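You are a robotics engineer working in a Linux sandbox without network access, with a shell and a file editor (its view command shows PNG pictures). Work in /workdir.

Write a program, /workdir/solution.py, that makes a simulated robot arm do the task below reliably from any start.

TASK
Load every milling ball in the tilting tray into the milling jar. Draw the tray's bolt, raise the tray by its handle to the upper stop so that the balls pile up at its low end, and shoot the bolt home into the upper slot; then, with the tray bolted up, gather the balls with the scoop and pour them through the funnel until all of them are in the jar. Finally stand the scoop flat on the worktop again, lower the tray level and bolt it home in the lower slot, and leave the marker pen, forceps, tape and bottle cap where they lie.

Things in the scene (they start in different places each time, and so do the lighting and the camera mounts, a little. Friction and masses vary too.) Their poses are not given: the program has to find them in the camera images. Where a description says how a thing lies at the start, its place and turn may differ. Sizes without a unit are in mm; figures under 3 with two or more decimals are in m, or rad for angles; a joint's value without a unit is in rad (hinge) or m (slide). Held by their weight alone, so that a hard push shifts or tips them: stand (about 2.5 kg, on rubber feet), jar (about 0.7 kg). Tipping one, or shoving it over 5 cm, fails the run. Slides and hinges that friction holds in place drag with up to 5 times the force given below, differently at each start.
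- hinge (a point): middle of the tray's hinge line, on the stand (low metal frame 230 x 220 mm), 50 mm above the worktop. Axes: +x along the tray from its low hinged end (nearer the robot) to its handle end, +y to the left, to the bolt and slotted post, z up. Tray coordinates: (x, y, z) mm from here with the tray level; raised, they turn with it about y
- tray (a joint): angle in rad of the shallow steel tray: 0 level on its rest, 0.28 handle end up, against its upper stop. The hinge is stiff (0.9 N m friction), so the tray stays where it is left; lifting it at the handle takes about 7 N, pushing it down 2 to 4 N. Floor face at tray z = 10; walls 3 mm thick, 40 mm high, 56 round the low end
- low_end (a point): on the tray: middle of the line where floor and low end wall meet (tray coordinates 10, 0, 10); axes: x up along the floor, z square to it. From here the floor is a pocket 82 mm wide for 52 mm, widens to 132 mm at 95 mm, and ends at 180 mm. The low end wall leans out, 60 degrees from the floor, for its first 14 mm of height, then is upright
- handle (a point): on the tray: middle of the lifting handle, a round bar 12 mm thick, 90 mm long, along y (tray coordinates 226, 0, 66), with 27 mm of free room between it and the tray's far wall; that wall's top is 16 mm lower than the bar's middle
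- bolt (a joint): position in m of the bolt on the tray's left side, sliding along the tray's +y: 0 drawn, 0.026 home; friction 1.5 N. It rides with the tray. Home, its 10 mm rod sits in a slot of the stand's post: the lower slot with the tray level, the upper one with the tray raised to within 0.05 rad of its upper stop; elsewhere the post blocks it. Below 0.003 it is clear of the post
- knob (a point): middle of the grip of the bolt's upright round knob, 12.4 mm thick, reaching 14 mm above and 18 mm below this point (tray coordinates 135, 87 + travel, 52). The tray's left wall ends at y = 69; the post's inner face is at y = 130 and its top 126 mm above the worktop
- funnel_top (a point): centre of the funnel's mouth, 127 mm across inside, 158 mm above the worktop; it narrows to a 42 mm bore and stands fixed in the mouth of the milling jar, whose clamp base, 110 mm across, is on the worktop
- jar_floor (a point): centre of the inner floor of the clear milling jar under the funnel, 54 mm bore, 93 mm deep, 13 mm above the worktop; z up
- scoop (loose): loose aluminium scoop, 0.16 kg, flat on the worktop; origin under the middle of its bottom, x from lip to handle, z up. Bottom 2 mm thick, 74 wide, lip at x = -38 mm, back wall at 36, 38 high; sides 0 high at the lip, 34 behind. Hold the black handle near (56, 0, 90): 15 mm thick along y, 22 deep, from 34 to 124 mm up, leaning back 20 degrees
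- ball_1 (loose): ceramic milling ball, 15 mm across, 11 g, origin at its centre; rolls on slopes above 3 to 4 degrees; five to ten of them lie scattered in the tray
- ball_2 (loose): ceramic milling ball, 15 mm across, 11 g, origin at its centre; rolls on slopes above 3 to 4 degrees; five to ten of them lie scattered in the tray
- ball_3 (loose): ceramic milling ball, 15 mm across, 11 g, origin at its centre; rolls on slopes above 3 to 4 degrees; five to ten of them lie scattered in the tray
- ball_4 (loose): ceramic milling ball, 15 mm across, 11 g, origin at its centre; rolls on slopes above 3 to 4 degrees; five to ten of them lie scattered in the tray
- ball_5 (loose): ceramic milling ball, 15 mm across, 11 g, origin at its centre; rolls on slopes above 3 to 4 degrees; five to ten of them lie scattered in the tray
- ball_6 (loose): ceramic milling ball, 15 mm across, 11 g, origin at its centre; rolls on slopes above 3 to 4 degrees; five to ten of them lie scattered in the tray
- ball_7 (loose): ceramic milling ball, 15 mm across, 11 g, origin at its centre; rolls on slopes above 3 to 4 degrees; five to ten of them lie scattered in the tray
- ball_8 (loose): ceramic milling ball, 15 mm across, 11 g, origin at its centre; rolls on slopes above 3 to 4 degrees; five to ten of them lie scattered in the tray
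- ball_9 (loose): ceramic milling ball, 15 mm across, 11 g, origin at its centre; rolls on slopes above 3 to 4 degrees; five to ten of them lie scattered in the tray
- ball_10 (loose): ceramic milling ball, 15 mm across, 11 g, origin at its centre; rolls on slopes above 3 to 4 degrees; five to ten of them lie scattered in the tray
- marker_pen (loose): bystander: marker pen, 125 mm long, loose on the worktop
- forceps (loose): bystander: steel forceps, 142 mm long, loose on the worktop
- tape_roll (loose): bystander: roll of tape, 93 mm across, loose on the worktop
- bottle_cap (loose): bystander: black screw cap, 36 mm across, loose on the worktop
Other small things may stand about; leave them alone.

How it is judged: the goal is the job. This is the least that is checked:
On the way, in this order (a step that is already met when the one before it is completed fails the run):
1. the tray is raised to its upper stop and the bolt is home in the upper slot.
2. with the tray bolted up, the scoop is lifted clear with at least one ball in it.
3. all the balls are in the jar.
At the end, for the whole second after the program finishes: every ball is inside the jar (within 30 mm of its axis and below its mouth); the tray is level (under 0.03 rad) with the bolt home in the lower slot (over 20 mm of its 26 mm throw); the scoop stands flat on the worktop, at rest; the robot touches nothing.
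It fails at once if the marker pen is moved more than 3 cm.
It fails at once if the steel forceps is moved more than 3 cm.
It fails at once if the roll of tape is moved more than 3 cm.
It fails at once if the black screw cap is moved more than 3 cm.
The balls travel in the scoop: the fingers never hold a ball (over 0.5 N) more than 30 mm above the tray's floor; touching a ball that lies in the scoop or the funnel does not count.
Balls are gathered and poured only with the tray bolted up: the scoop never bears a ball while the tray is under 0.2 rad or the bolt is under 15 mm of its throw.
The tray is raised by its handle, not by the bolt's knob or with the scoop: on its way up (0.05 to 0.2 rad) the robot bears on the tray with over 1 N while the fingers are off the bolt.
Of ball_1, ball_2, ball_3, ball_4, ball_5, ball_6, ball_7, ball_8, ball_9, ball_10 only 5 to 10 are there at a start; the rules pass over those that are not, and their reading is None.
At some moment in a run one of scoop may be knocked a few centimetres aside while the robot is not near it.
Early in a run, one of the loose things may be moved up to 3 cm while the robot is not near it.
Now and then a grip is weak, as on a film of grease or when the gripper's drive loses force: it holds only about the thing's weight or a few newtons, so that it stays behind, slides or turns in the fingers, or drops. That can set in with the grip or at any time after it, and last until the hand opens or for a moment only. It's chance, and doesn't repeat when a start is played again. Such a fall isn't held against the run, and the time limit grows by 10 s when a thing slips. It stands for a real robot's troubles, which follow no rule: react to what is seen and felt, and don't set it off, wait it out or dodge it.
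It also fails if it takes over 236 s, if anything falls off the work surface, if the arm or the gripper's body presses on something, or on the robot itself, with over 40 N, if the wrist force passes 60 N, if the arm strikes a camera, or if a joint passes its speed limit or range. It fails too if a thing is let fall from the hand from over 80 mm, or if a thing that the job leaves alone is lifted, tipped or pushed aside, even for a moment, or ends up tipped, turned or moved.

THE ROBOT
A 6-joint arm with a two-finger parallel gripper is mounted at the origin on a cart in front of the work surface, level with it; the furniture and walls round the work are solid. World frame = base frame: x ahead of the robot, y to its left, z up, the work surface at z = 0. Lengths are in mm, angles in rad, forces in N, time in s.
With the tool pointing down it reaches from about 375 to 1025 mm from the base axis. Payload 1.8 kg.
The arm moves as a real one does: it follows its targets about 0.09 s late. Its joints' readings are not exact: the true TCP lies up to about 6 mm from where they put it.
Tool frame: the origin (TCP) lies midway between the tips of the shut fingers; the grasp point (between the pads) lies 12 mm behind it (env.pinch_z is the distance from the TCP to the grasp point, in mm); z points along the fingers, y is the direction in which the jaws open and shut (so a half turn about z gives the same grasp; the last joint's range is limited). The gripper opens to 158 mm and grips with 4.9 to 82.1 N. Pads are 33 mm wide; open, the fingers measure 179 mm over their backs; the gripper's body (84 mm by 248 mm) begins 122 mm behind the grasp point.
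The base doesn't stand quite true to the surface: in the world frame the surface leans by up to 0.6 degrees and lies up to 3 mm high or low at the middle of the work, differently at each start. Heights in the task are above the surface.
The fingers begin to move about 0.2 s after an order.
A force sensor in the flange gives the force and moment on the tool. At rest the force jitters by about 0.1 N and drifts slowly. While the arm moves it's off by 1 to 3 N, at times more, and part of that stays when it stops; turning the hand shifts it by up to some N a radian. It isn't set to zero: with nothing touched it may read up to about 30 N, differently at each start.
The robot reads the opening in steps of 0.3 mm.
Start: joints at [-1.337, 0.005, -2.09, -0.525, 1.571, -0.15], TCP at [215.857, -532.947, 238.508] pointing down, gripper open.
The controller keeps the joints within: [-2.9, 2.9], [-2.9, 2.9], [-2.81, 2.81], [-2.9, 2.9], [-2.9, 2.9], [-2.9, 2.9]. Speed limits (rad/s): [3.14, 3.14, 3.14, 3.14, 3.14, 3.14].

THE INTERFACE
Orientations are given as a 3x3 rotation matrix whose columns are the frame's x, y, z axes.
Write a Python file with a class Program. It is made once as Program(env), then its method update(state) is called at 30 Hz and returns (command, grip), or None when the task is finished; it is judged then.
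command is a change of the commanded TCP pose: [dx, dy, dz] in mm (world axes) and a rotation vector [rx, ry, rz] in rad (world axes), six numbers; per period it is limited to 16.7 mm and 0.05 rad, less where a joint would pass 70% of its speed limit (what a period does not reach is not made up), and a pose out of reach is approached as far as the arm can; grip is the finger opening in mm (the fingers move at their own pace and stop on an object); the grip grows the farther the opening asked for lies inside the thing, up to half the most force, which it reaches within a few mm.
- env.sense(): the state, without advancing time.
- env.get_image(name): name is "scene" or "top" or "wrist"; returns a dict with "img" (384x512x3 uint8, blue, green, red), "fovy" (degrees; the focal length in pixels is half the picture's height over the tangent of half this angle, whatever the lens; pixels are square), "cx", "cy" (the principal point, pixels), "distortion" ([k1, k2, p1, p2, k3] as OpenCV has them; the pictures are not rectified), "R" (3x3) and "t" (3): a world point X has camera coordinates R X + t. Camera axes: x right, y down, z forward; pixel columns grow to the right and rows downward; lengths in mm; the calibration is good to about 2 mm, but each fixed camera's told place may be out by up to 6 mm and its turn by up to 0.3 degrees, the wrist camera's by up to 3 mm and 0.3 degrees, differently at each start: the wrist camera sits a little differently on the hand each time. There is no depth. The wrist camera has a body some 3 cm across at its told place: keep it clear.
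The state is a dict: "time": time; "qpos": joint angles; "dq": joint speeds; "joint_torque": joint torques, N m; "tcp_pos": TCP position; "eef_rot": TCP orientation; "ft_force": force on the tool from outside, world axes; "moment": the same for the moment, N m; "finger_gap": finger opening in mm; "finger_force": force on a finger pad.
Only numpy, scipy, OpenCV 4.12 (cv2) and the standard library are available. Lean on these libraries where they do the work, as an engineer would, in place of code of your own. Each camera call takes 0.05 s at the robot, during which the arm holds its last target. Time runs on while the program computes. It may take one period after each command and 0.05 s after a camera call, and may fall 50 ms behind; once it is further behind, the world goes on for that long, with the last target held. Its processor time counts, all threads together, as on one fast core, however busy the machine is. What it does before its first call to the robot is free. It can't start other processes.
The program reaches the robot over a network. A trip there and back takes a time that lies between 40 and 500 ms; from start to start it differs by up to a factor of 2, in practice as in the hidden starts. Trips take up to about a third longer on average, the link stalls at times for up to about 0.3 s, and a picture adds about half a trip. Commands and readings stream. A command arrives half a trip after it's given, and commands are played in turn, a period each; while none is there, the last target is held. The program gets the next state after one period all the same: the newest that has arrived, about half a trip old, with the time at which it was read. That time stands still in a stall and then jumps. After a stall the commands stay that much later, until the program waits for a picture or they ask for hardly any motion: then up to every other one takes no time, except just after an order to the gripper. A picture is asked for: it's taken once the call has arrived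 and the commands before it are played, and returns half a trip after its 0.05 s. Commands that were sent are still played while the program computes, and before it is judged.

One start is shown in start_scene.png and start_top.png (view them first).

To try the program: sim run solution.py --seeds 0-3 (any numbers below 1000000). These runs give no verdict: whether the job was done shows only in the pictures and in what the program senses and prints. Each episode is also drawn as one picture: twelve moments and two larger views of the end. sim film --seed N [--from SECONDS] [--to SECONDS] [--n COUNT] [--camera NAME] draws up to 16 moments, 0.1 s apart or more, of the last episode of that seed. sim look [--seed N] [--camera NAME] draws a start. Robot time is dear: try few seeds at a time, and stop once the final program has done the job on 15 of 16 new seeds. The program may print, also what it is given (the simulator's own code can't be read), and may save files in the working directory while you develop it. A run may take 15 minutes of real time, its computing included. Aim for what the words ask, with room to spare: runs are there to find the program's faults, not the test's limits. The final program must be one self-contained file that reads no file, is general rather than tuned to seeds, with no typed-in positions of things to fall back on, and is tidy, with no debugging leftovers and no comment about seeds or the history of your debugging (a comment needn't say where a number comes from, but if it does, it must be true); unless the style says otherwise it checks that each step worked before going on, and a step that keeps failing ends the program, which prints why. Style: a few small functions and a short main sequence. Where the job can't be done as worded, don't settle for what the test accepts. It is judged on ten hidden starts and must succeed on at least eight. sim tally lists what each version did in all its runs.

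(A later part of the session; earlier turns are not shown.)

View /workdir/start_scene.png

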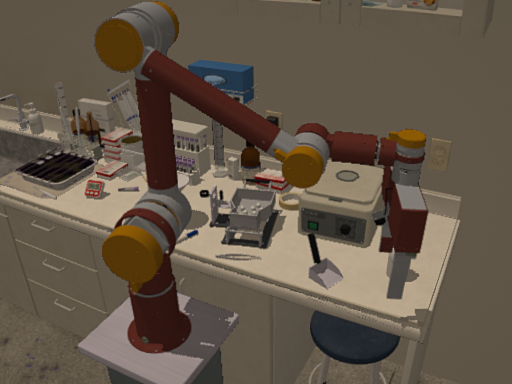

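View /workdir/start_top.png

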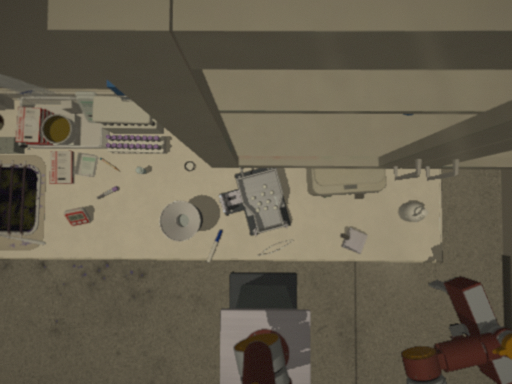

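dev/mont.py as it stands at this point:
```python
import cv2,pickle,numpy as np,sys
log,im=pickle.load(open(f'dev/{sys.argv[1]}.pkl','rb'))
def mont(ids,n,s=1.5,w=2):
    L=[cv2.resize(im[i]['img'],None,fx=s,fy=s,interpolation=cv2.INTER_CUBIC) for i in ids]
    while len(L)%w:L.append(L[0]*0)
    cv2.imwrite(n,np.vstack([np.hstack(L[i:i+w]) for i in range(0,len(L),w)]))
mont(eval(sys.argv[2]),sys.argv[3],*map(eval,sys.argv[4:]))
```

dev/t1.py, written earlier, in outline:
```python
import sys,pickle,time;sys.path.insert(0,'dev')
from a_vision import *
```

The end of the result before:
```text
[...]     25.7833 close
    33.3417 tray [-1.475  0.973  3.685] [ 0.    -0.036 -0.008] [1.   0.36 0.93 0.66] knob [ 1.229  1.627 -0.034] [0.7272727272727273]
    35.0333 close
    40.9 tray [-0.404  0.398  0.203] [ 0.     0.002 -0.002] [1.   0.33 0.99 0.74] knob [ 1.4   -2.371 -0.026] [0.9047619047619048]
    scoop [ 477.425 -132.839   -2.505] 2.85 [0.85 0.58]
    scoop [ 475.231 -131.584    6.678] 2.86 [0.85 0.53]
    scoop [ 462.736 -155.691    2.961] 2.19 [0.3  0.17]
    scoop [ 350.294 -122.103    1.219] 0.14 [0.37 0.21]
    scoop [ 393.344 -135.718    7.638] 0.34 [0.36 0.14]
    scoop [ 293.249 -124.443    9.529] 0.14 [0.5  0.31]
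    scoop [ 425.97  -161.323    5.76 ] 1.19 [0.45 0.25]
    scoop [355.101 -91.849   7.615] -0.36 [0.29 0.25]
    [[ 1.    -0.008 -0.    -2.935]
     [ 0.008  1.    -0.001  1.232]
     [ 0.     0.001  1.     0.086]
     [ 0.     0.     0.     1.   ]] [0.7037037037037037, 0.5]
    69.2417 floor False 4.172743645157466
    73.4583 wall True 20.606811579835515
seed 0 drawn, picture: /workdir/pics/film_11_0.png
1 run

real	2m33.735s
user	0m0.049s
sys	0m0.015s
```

```bash
cd /workdir; python3 dev/plot.py e0 12 41; cp a.png b.png; python3 dev/plot.py e0 45 90; python3 -c "
import pickle
for i,v in enumerate(pickle.load(open('dev/e0.pkl','rb'))[1]):print(i,round(v['time'],1),v['gap'],end=' | ')"; python3 dev/mont.py e0 'range(17,33)' c.png 1 4
```

View /workdir/b.png

View /workdir/a.png

View /workdir/c.png

View /workdir/pics/film_11_0.png

```text
0 0.4 157.92 | 1 2.2 0.5599999999999999 | 2 4.0 0.5599999999999999 | 3 5.6 0.5599999999999999 | 4 8.9 33.88 | 5 11.5 33.88 | 6 12.2 33.88 | 7 19.3 11.199999999999998 | 8 24.0 33.88 | 9 33.3 33.88 | 10 36.2 10.079999999999998 | 11 40.9 33.88 | 12 43.5 50.12 | 13 44.8 50.12 | 14 48.2 14.84 | 15 51.1 14.84 | 16 56.3 50.12 | 17 58.2 50.12 | 18 59.4 21.84 | 19 60.7 21.84 | 20 64.3 21.84 | 21 65.3 21.84 | 22 72.5 21.84 | 23 74.1 21.84 | 24 74.9 21.84 | 25 77.0 21.84 | 26 78.2 21.84 | 27 79.8 21.84 | 28 83.1 21.84 | 29 85.9 21.84 | 30 87.3 21.84 | 31 88.5 21.84 | 32 90.7 21.84 | 33 91.6 21.84 |
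```

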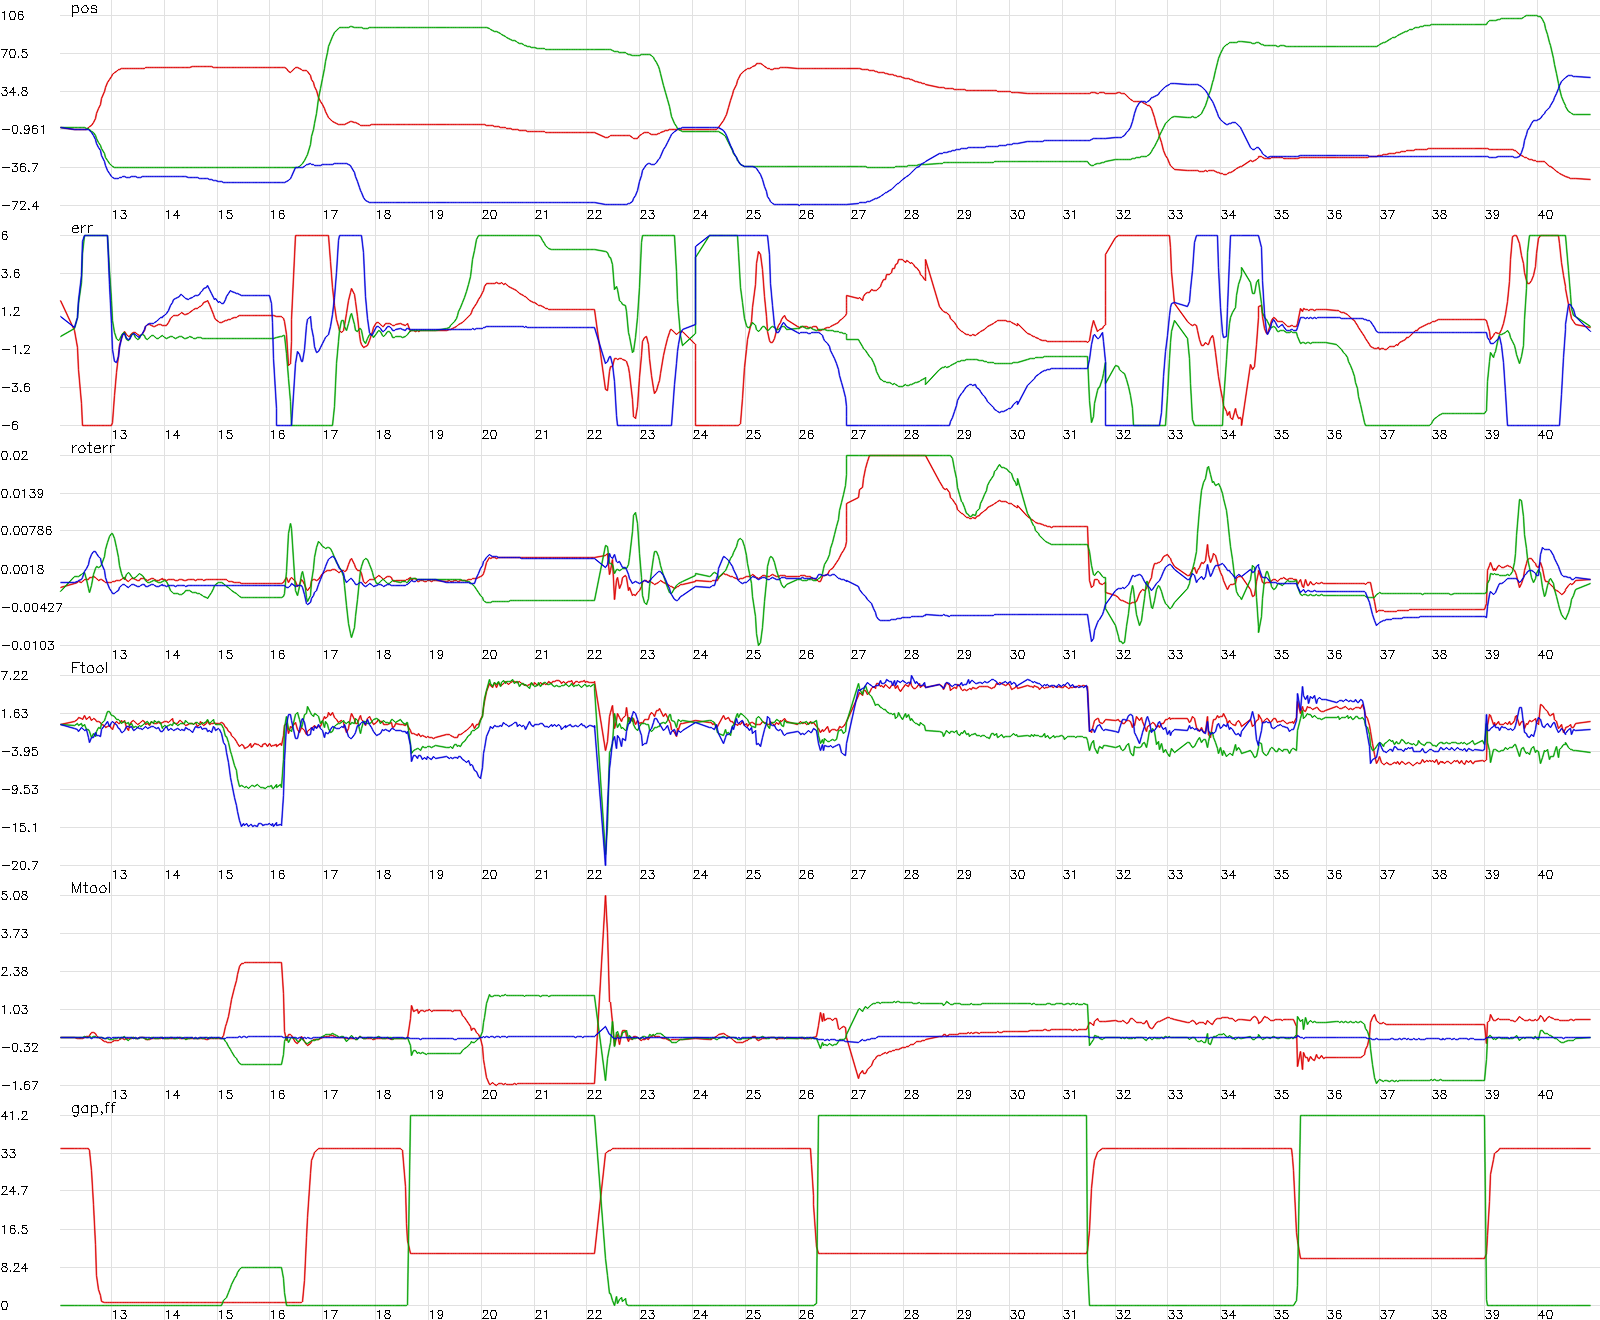

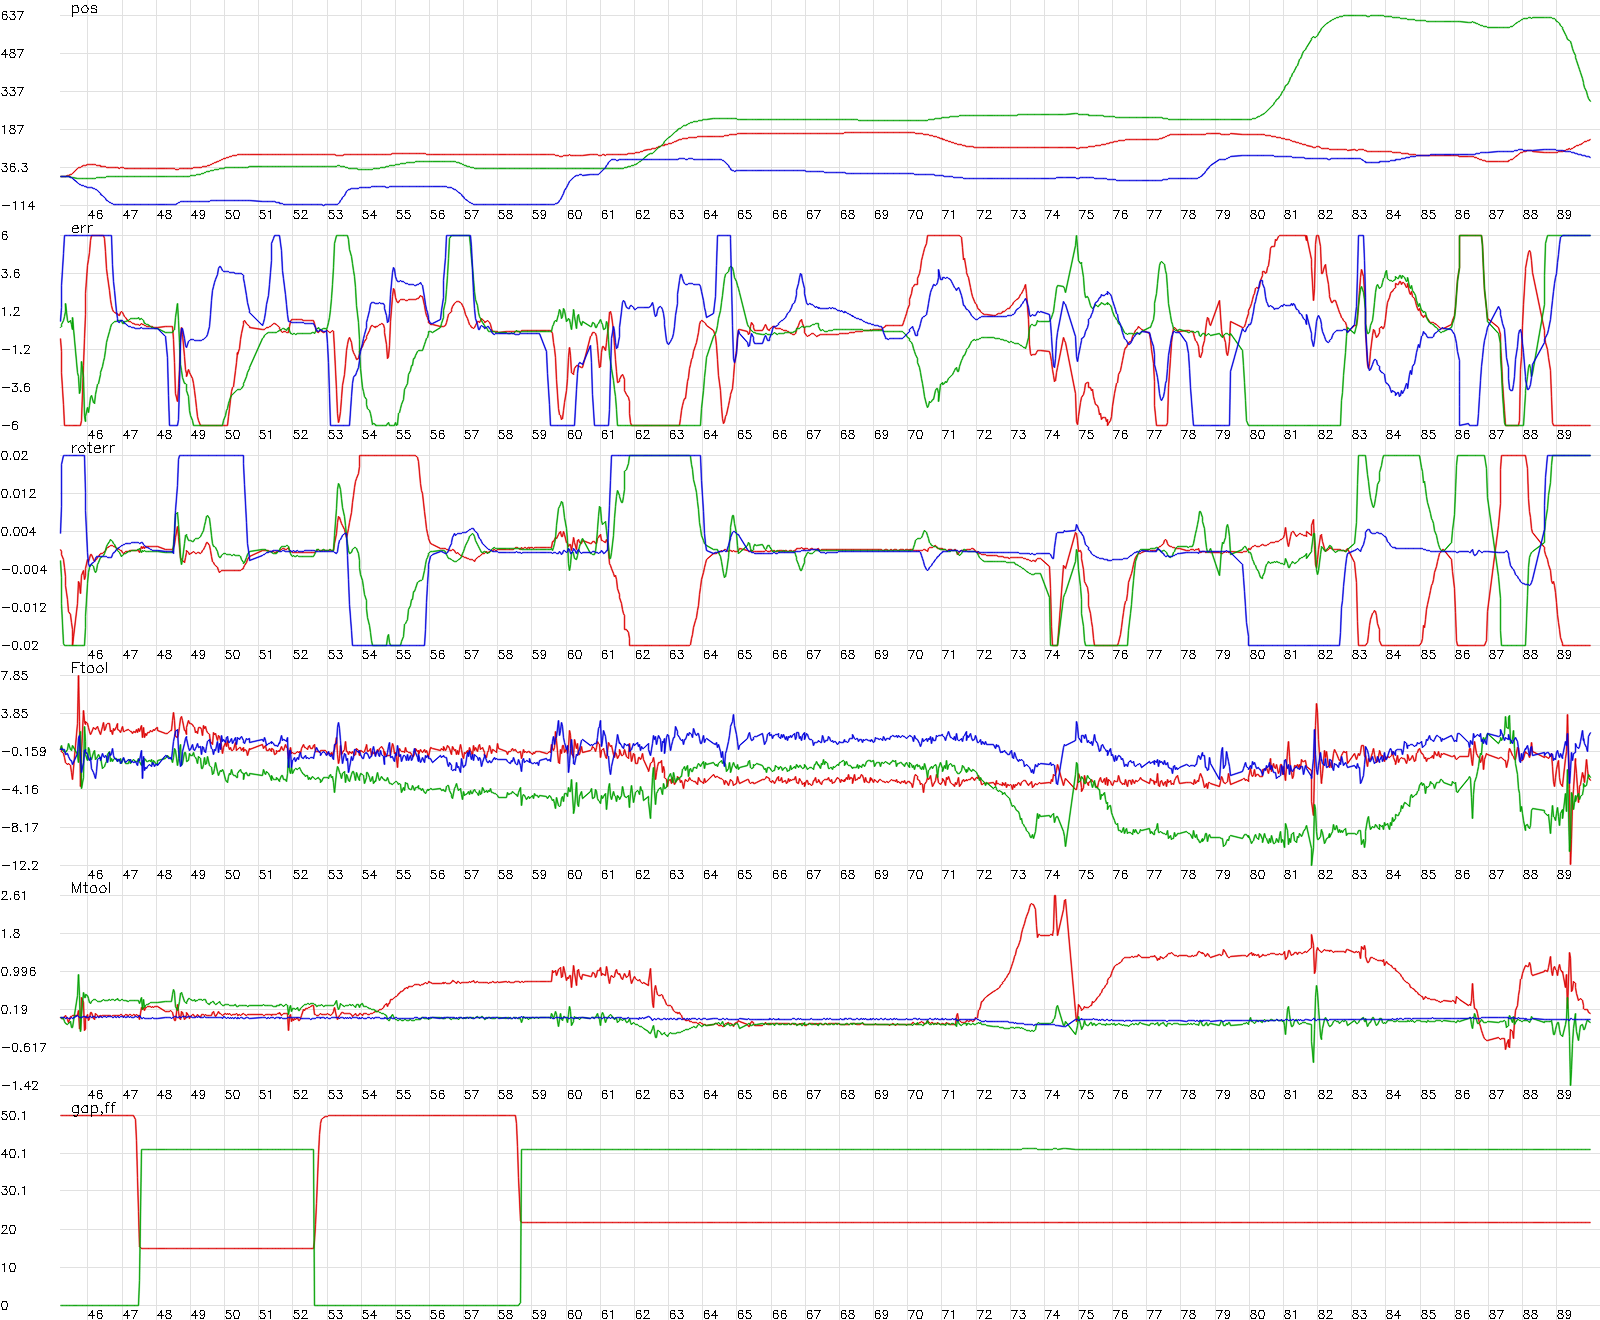

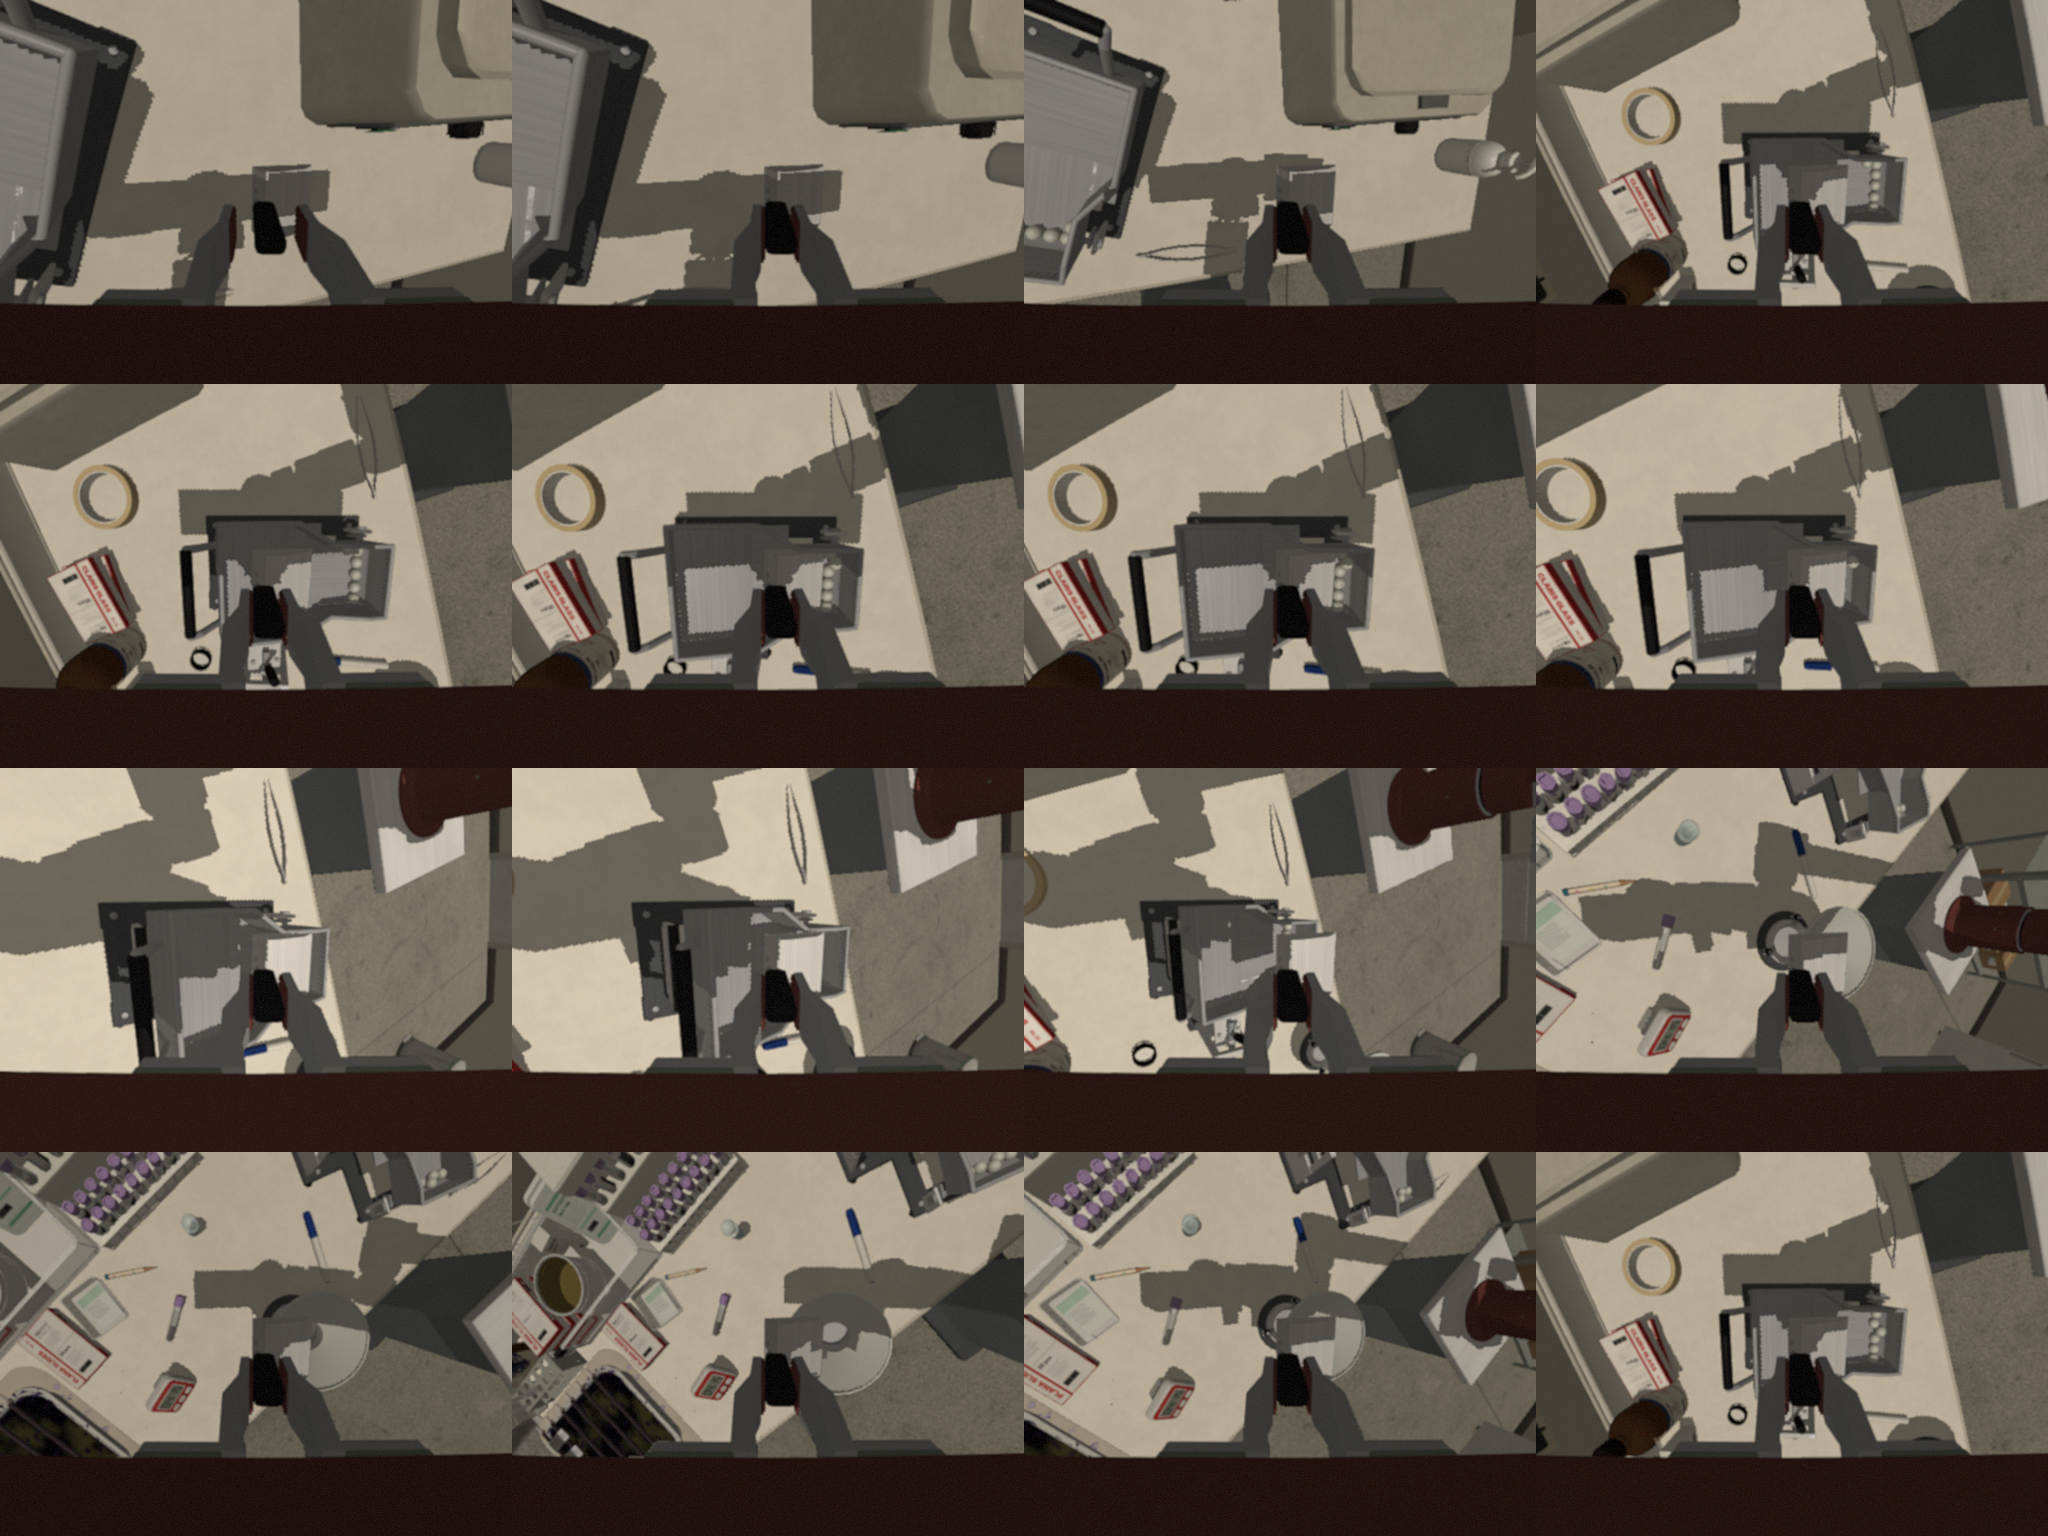

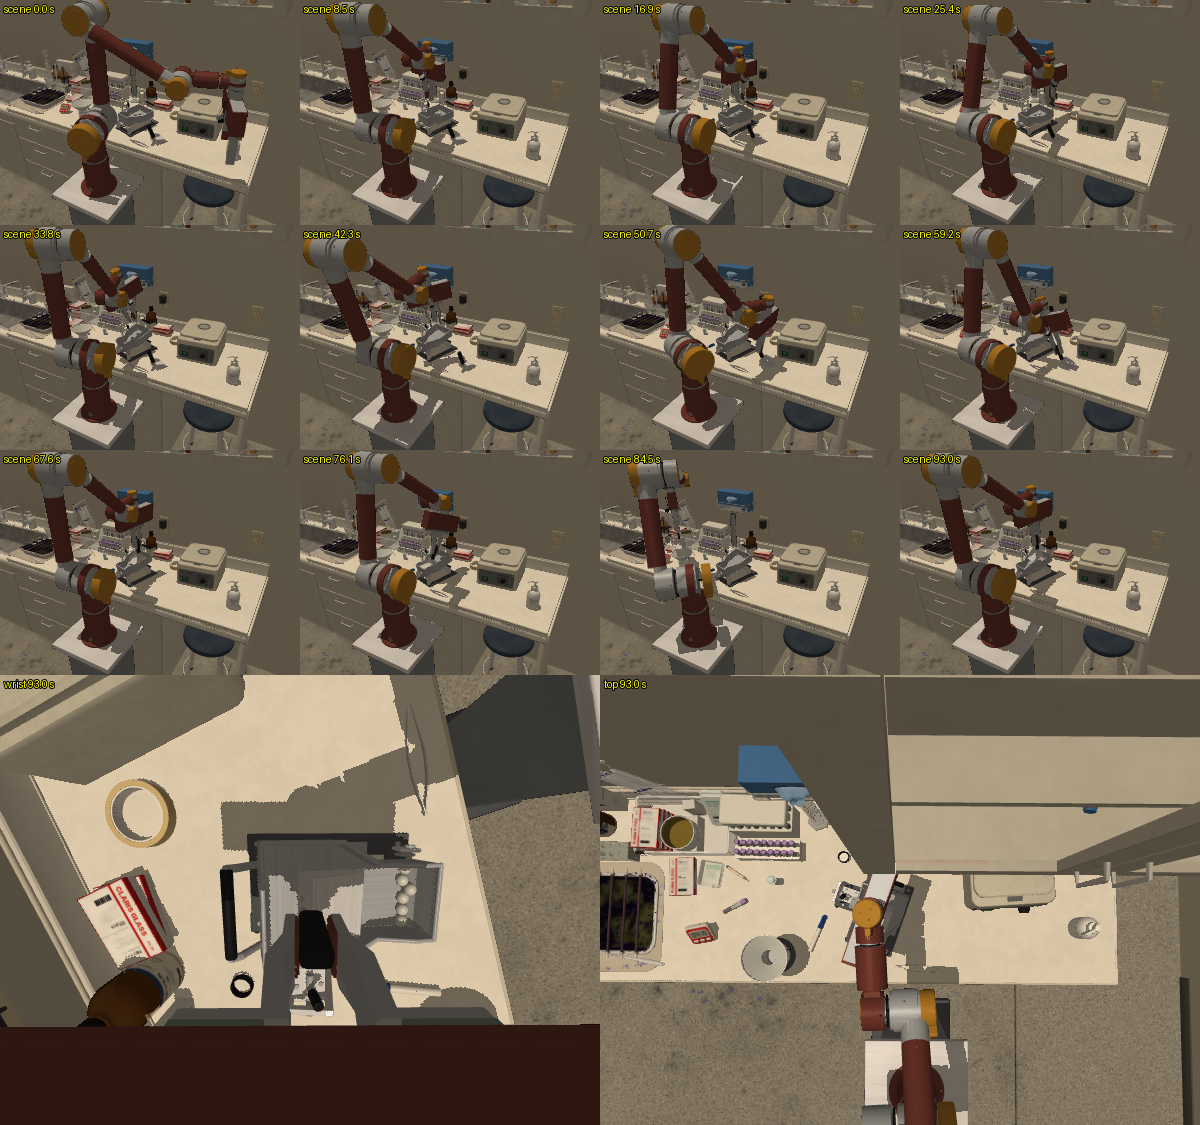

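```bash
cd /workdir; cat > dev/t3.py <<'E'
import sys;sys.path.insert(0,'dev')
from t1 import *
log,im=pickle.load(open(f'dev/e0.pkl','rb'))
V=[View(c,c['tool'],c['mount'],c['gap']) for c in im]
t=np.array([l[0]['time'] for l in log]);dq=np.array([l[0]['dq'] for l in log])
for i in np.where(abs(dq).max(1)>1.6)[0][::2]:print(t[i],dq[i],end=';')
print([(t[i],round(d,2)) for i,d in enumerate(np.diff(t)) if d>.12])
T0=im[7]['job']['tray'];T1=im[10]['job']['tray'];T2=T0@pose(pitch=-.28)
cr=lambda I:I[300:930,350:1250]
S=pose((477.4,-132.8,-2.5),2.85)
cv2.imwrite('a.png',np.vstack([np.hstack([cr(draw(V[8],[(T0,tray_model(0))],3)),cr(draw(V[9],[(T2,tray_model(0))],3))]),np.hstack([cr(draw(V[20],[(T2,tray_model(26))],3)),cr(draw(V[22],[(T2,tray_model(26))],3))]),np.hstack([cr(draw(V[i],[(S,[SCOOP_HANDLE,SCOOP_RIM])],3)) for i in(12,13)])]))
E
python3 dev/t3.py
```

View /workdir/a.png

```text
87.7333 [ 0.092  0.706  1.49   1.869 -0.133  0.085];87.8083 [ 0.083  0.949  1.834  2.121 -0.177  0.101];87.875 [ 0.076  1.047  1.895  2.06  -0.125  0.101];87.9417 [ 0.06   0.976  1.663  1.754 -0.1    0.086];[(0.15, 0.26), (2.0083, 0.24), (3.75, 0.24), (5.425, 1.47), (8.7583, 0.22), (11.35, 0.28), (12.025, 0.28), (19.125, 0.22), (22.15, 0.21), (23.8083, 0.25), (24.0583, 0.26), (25.7833, 0.21), (26.9167, 0.22), (28.4167, 0.27), (30.15, 0.2), (31.8167, 0.2), (33.125, 0.25), (34.3917, 0.17), (35.975, 0.22), (38.8083, 0.15), (40.7083, 0.28), (43.3333, 0.23), (43.875, 0.14), (44.5917, 0.59), (45.5583, 0.13), (48.05, 0.23), (50.7333, 0.38), (56.075, 0.26), (58.0333, 0.22), (59.2167, 0.21), (60.4667, 0.23), (62.275, 0.14), (64.1083, 0.22), (65.075, 0.23), (65.5667, 0.18), (72.3083, 0.22), (73.8833, 0.26), (74.3833, 0.18), (74.6333, 0.28), (76.8417, 0.23), (77.95, 0.22), (78.875, 0.27), (79.4583, 0.35), (81.675, 0.13), (82.875, 0.22), (85.7, 0.22), (86.1417, 0.27), (86.975, 0.33), (88.3, 0.34), (90.5, 0.26), (91.0417, 0.14)]
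```

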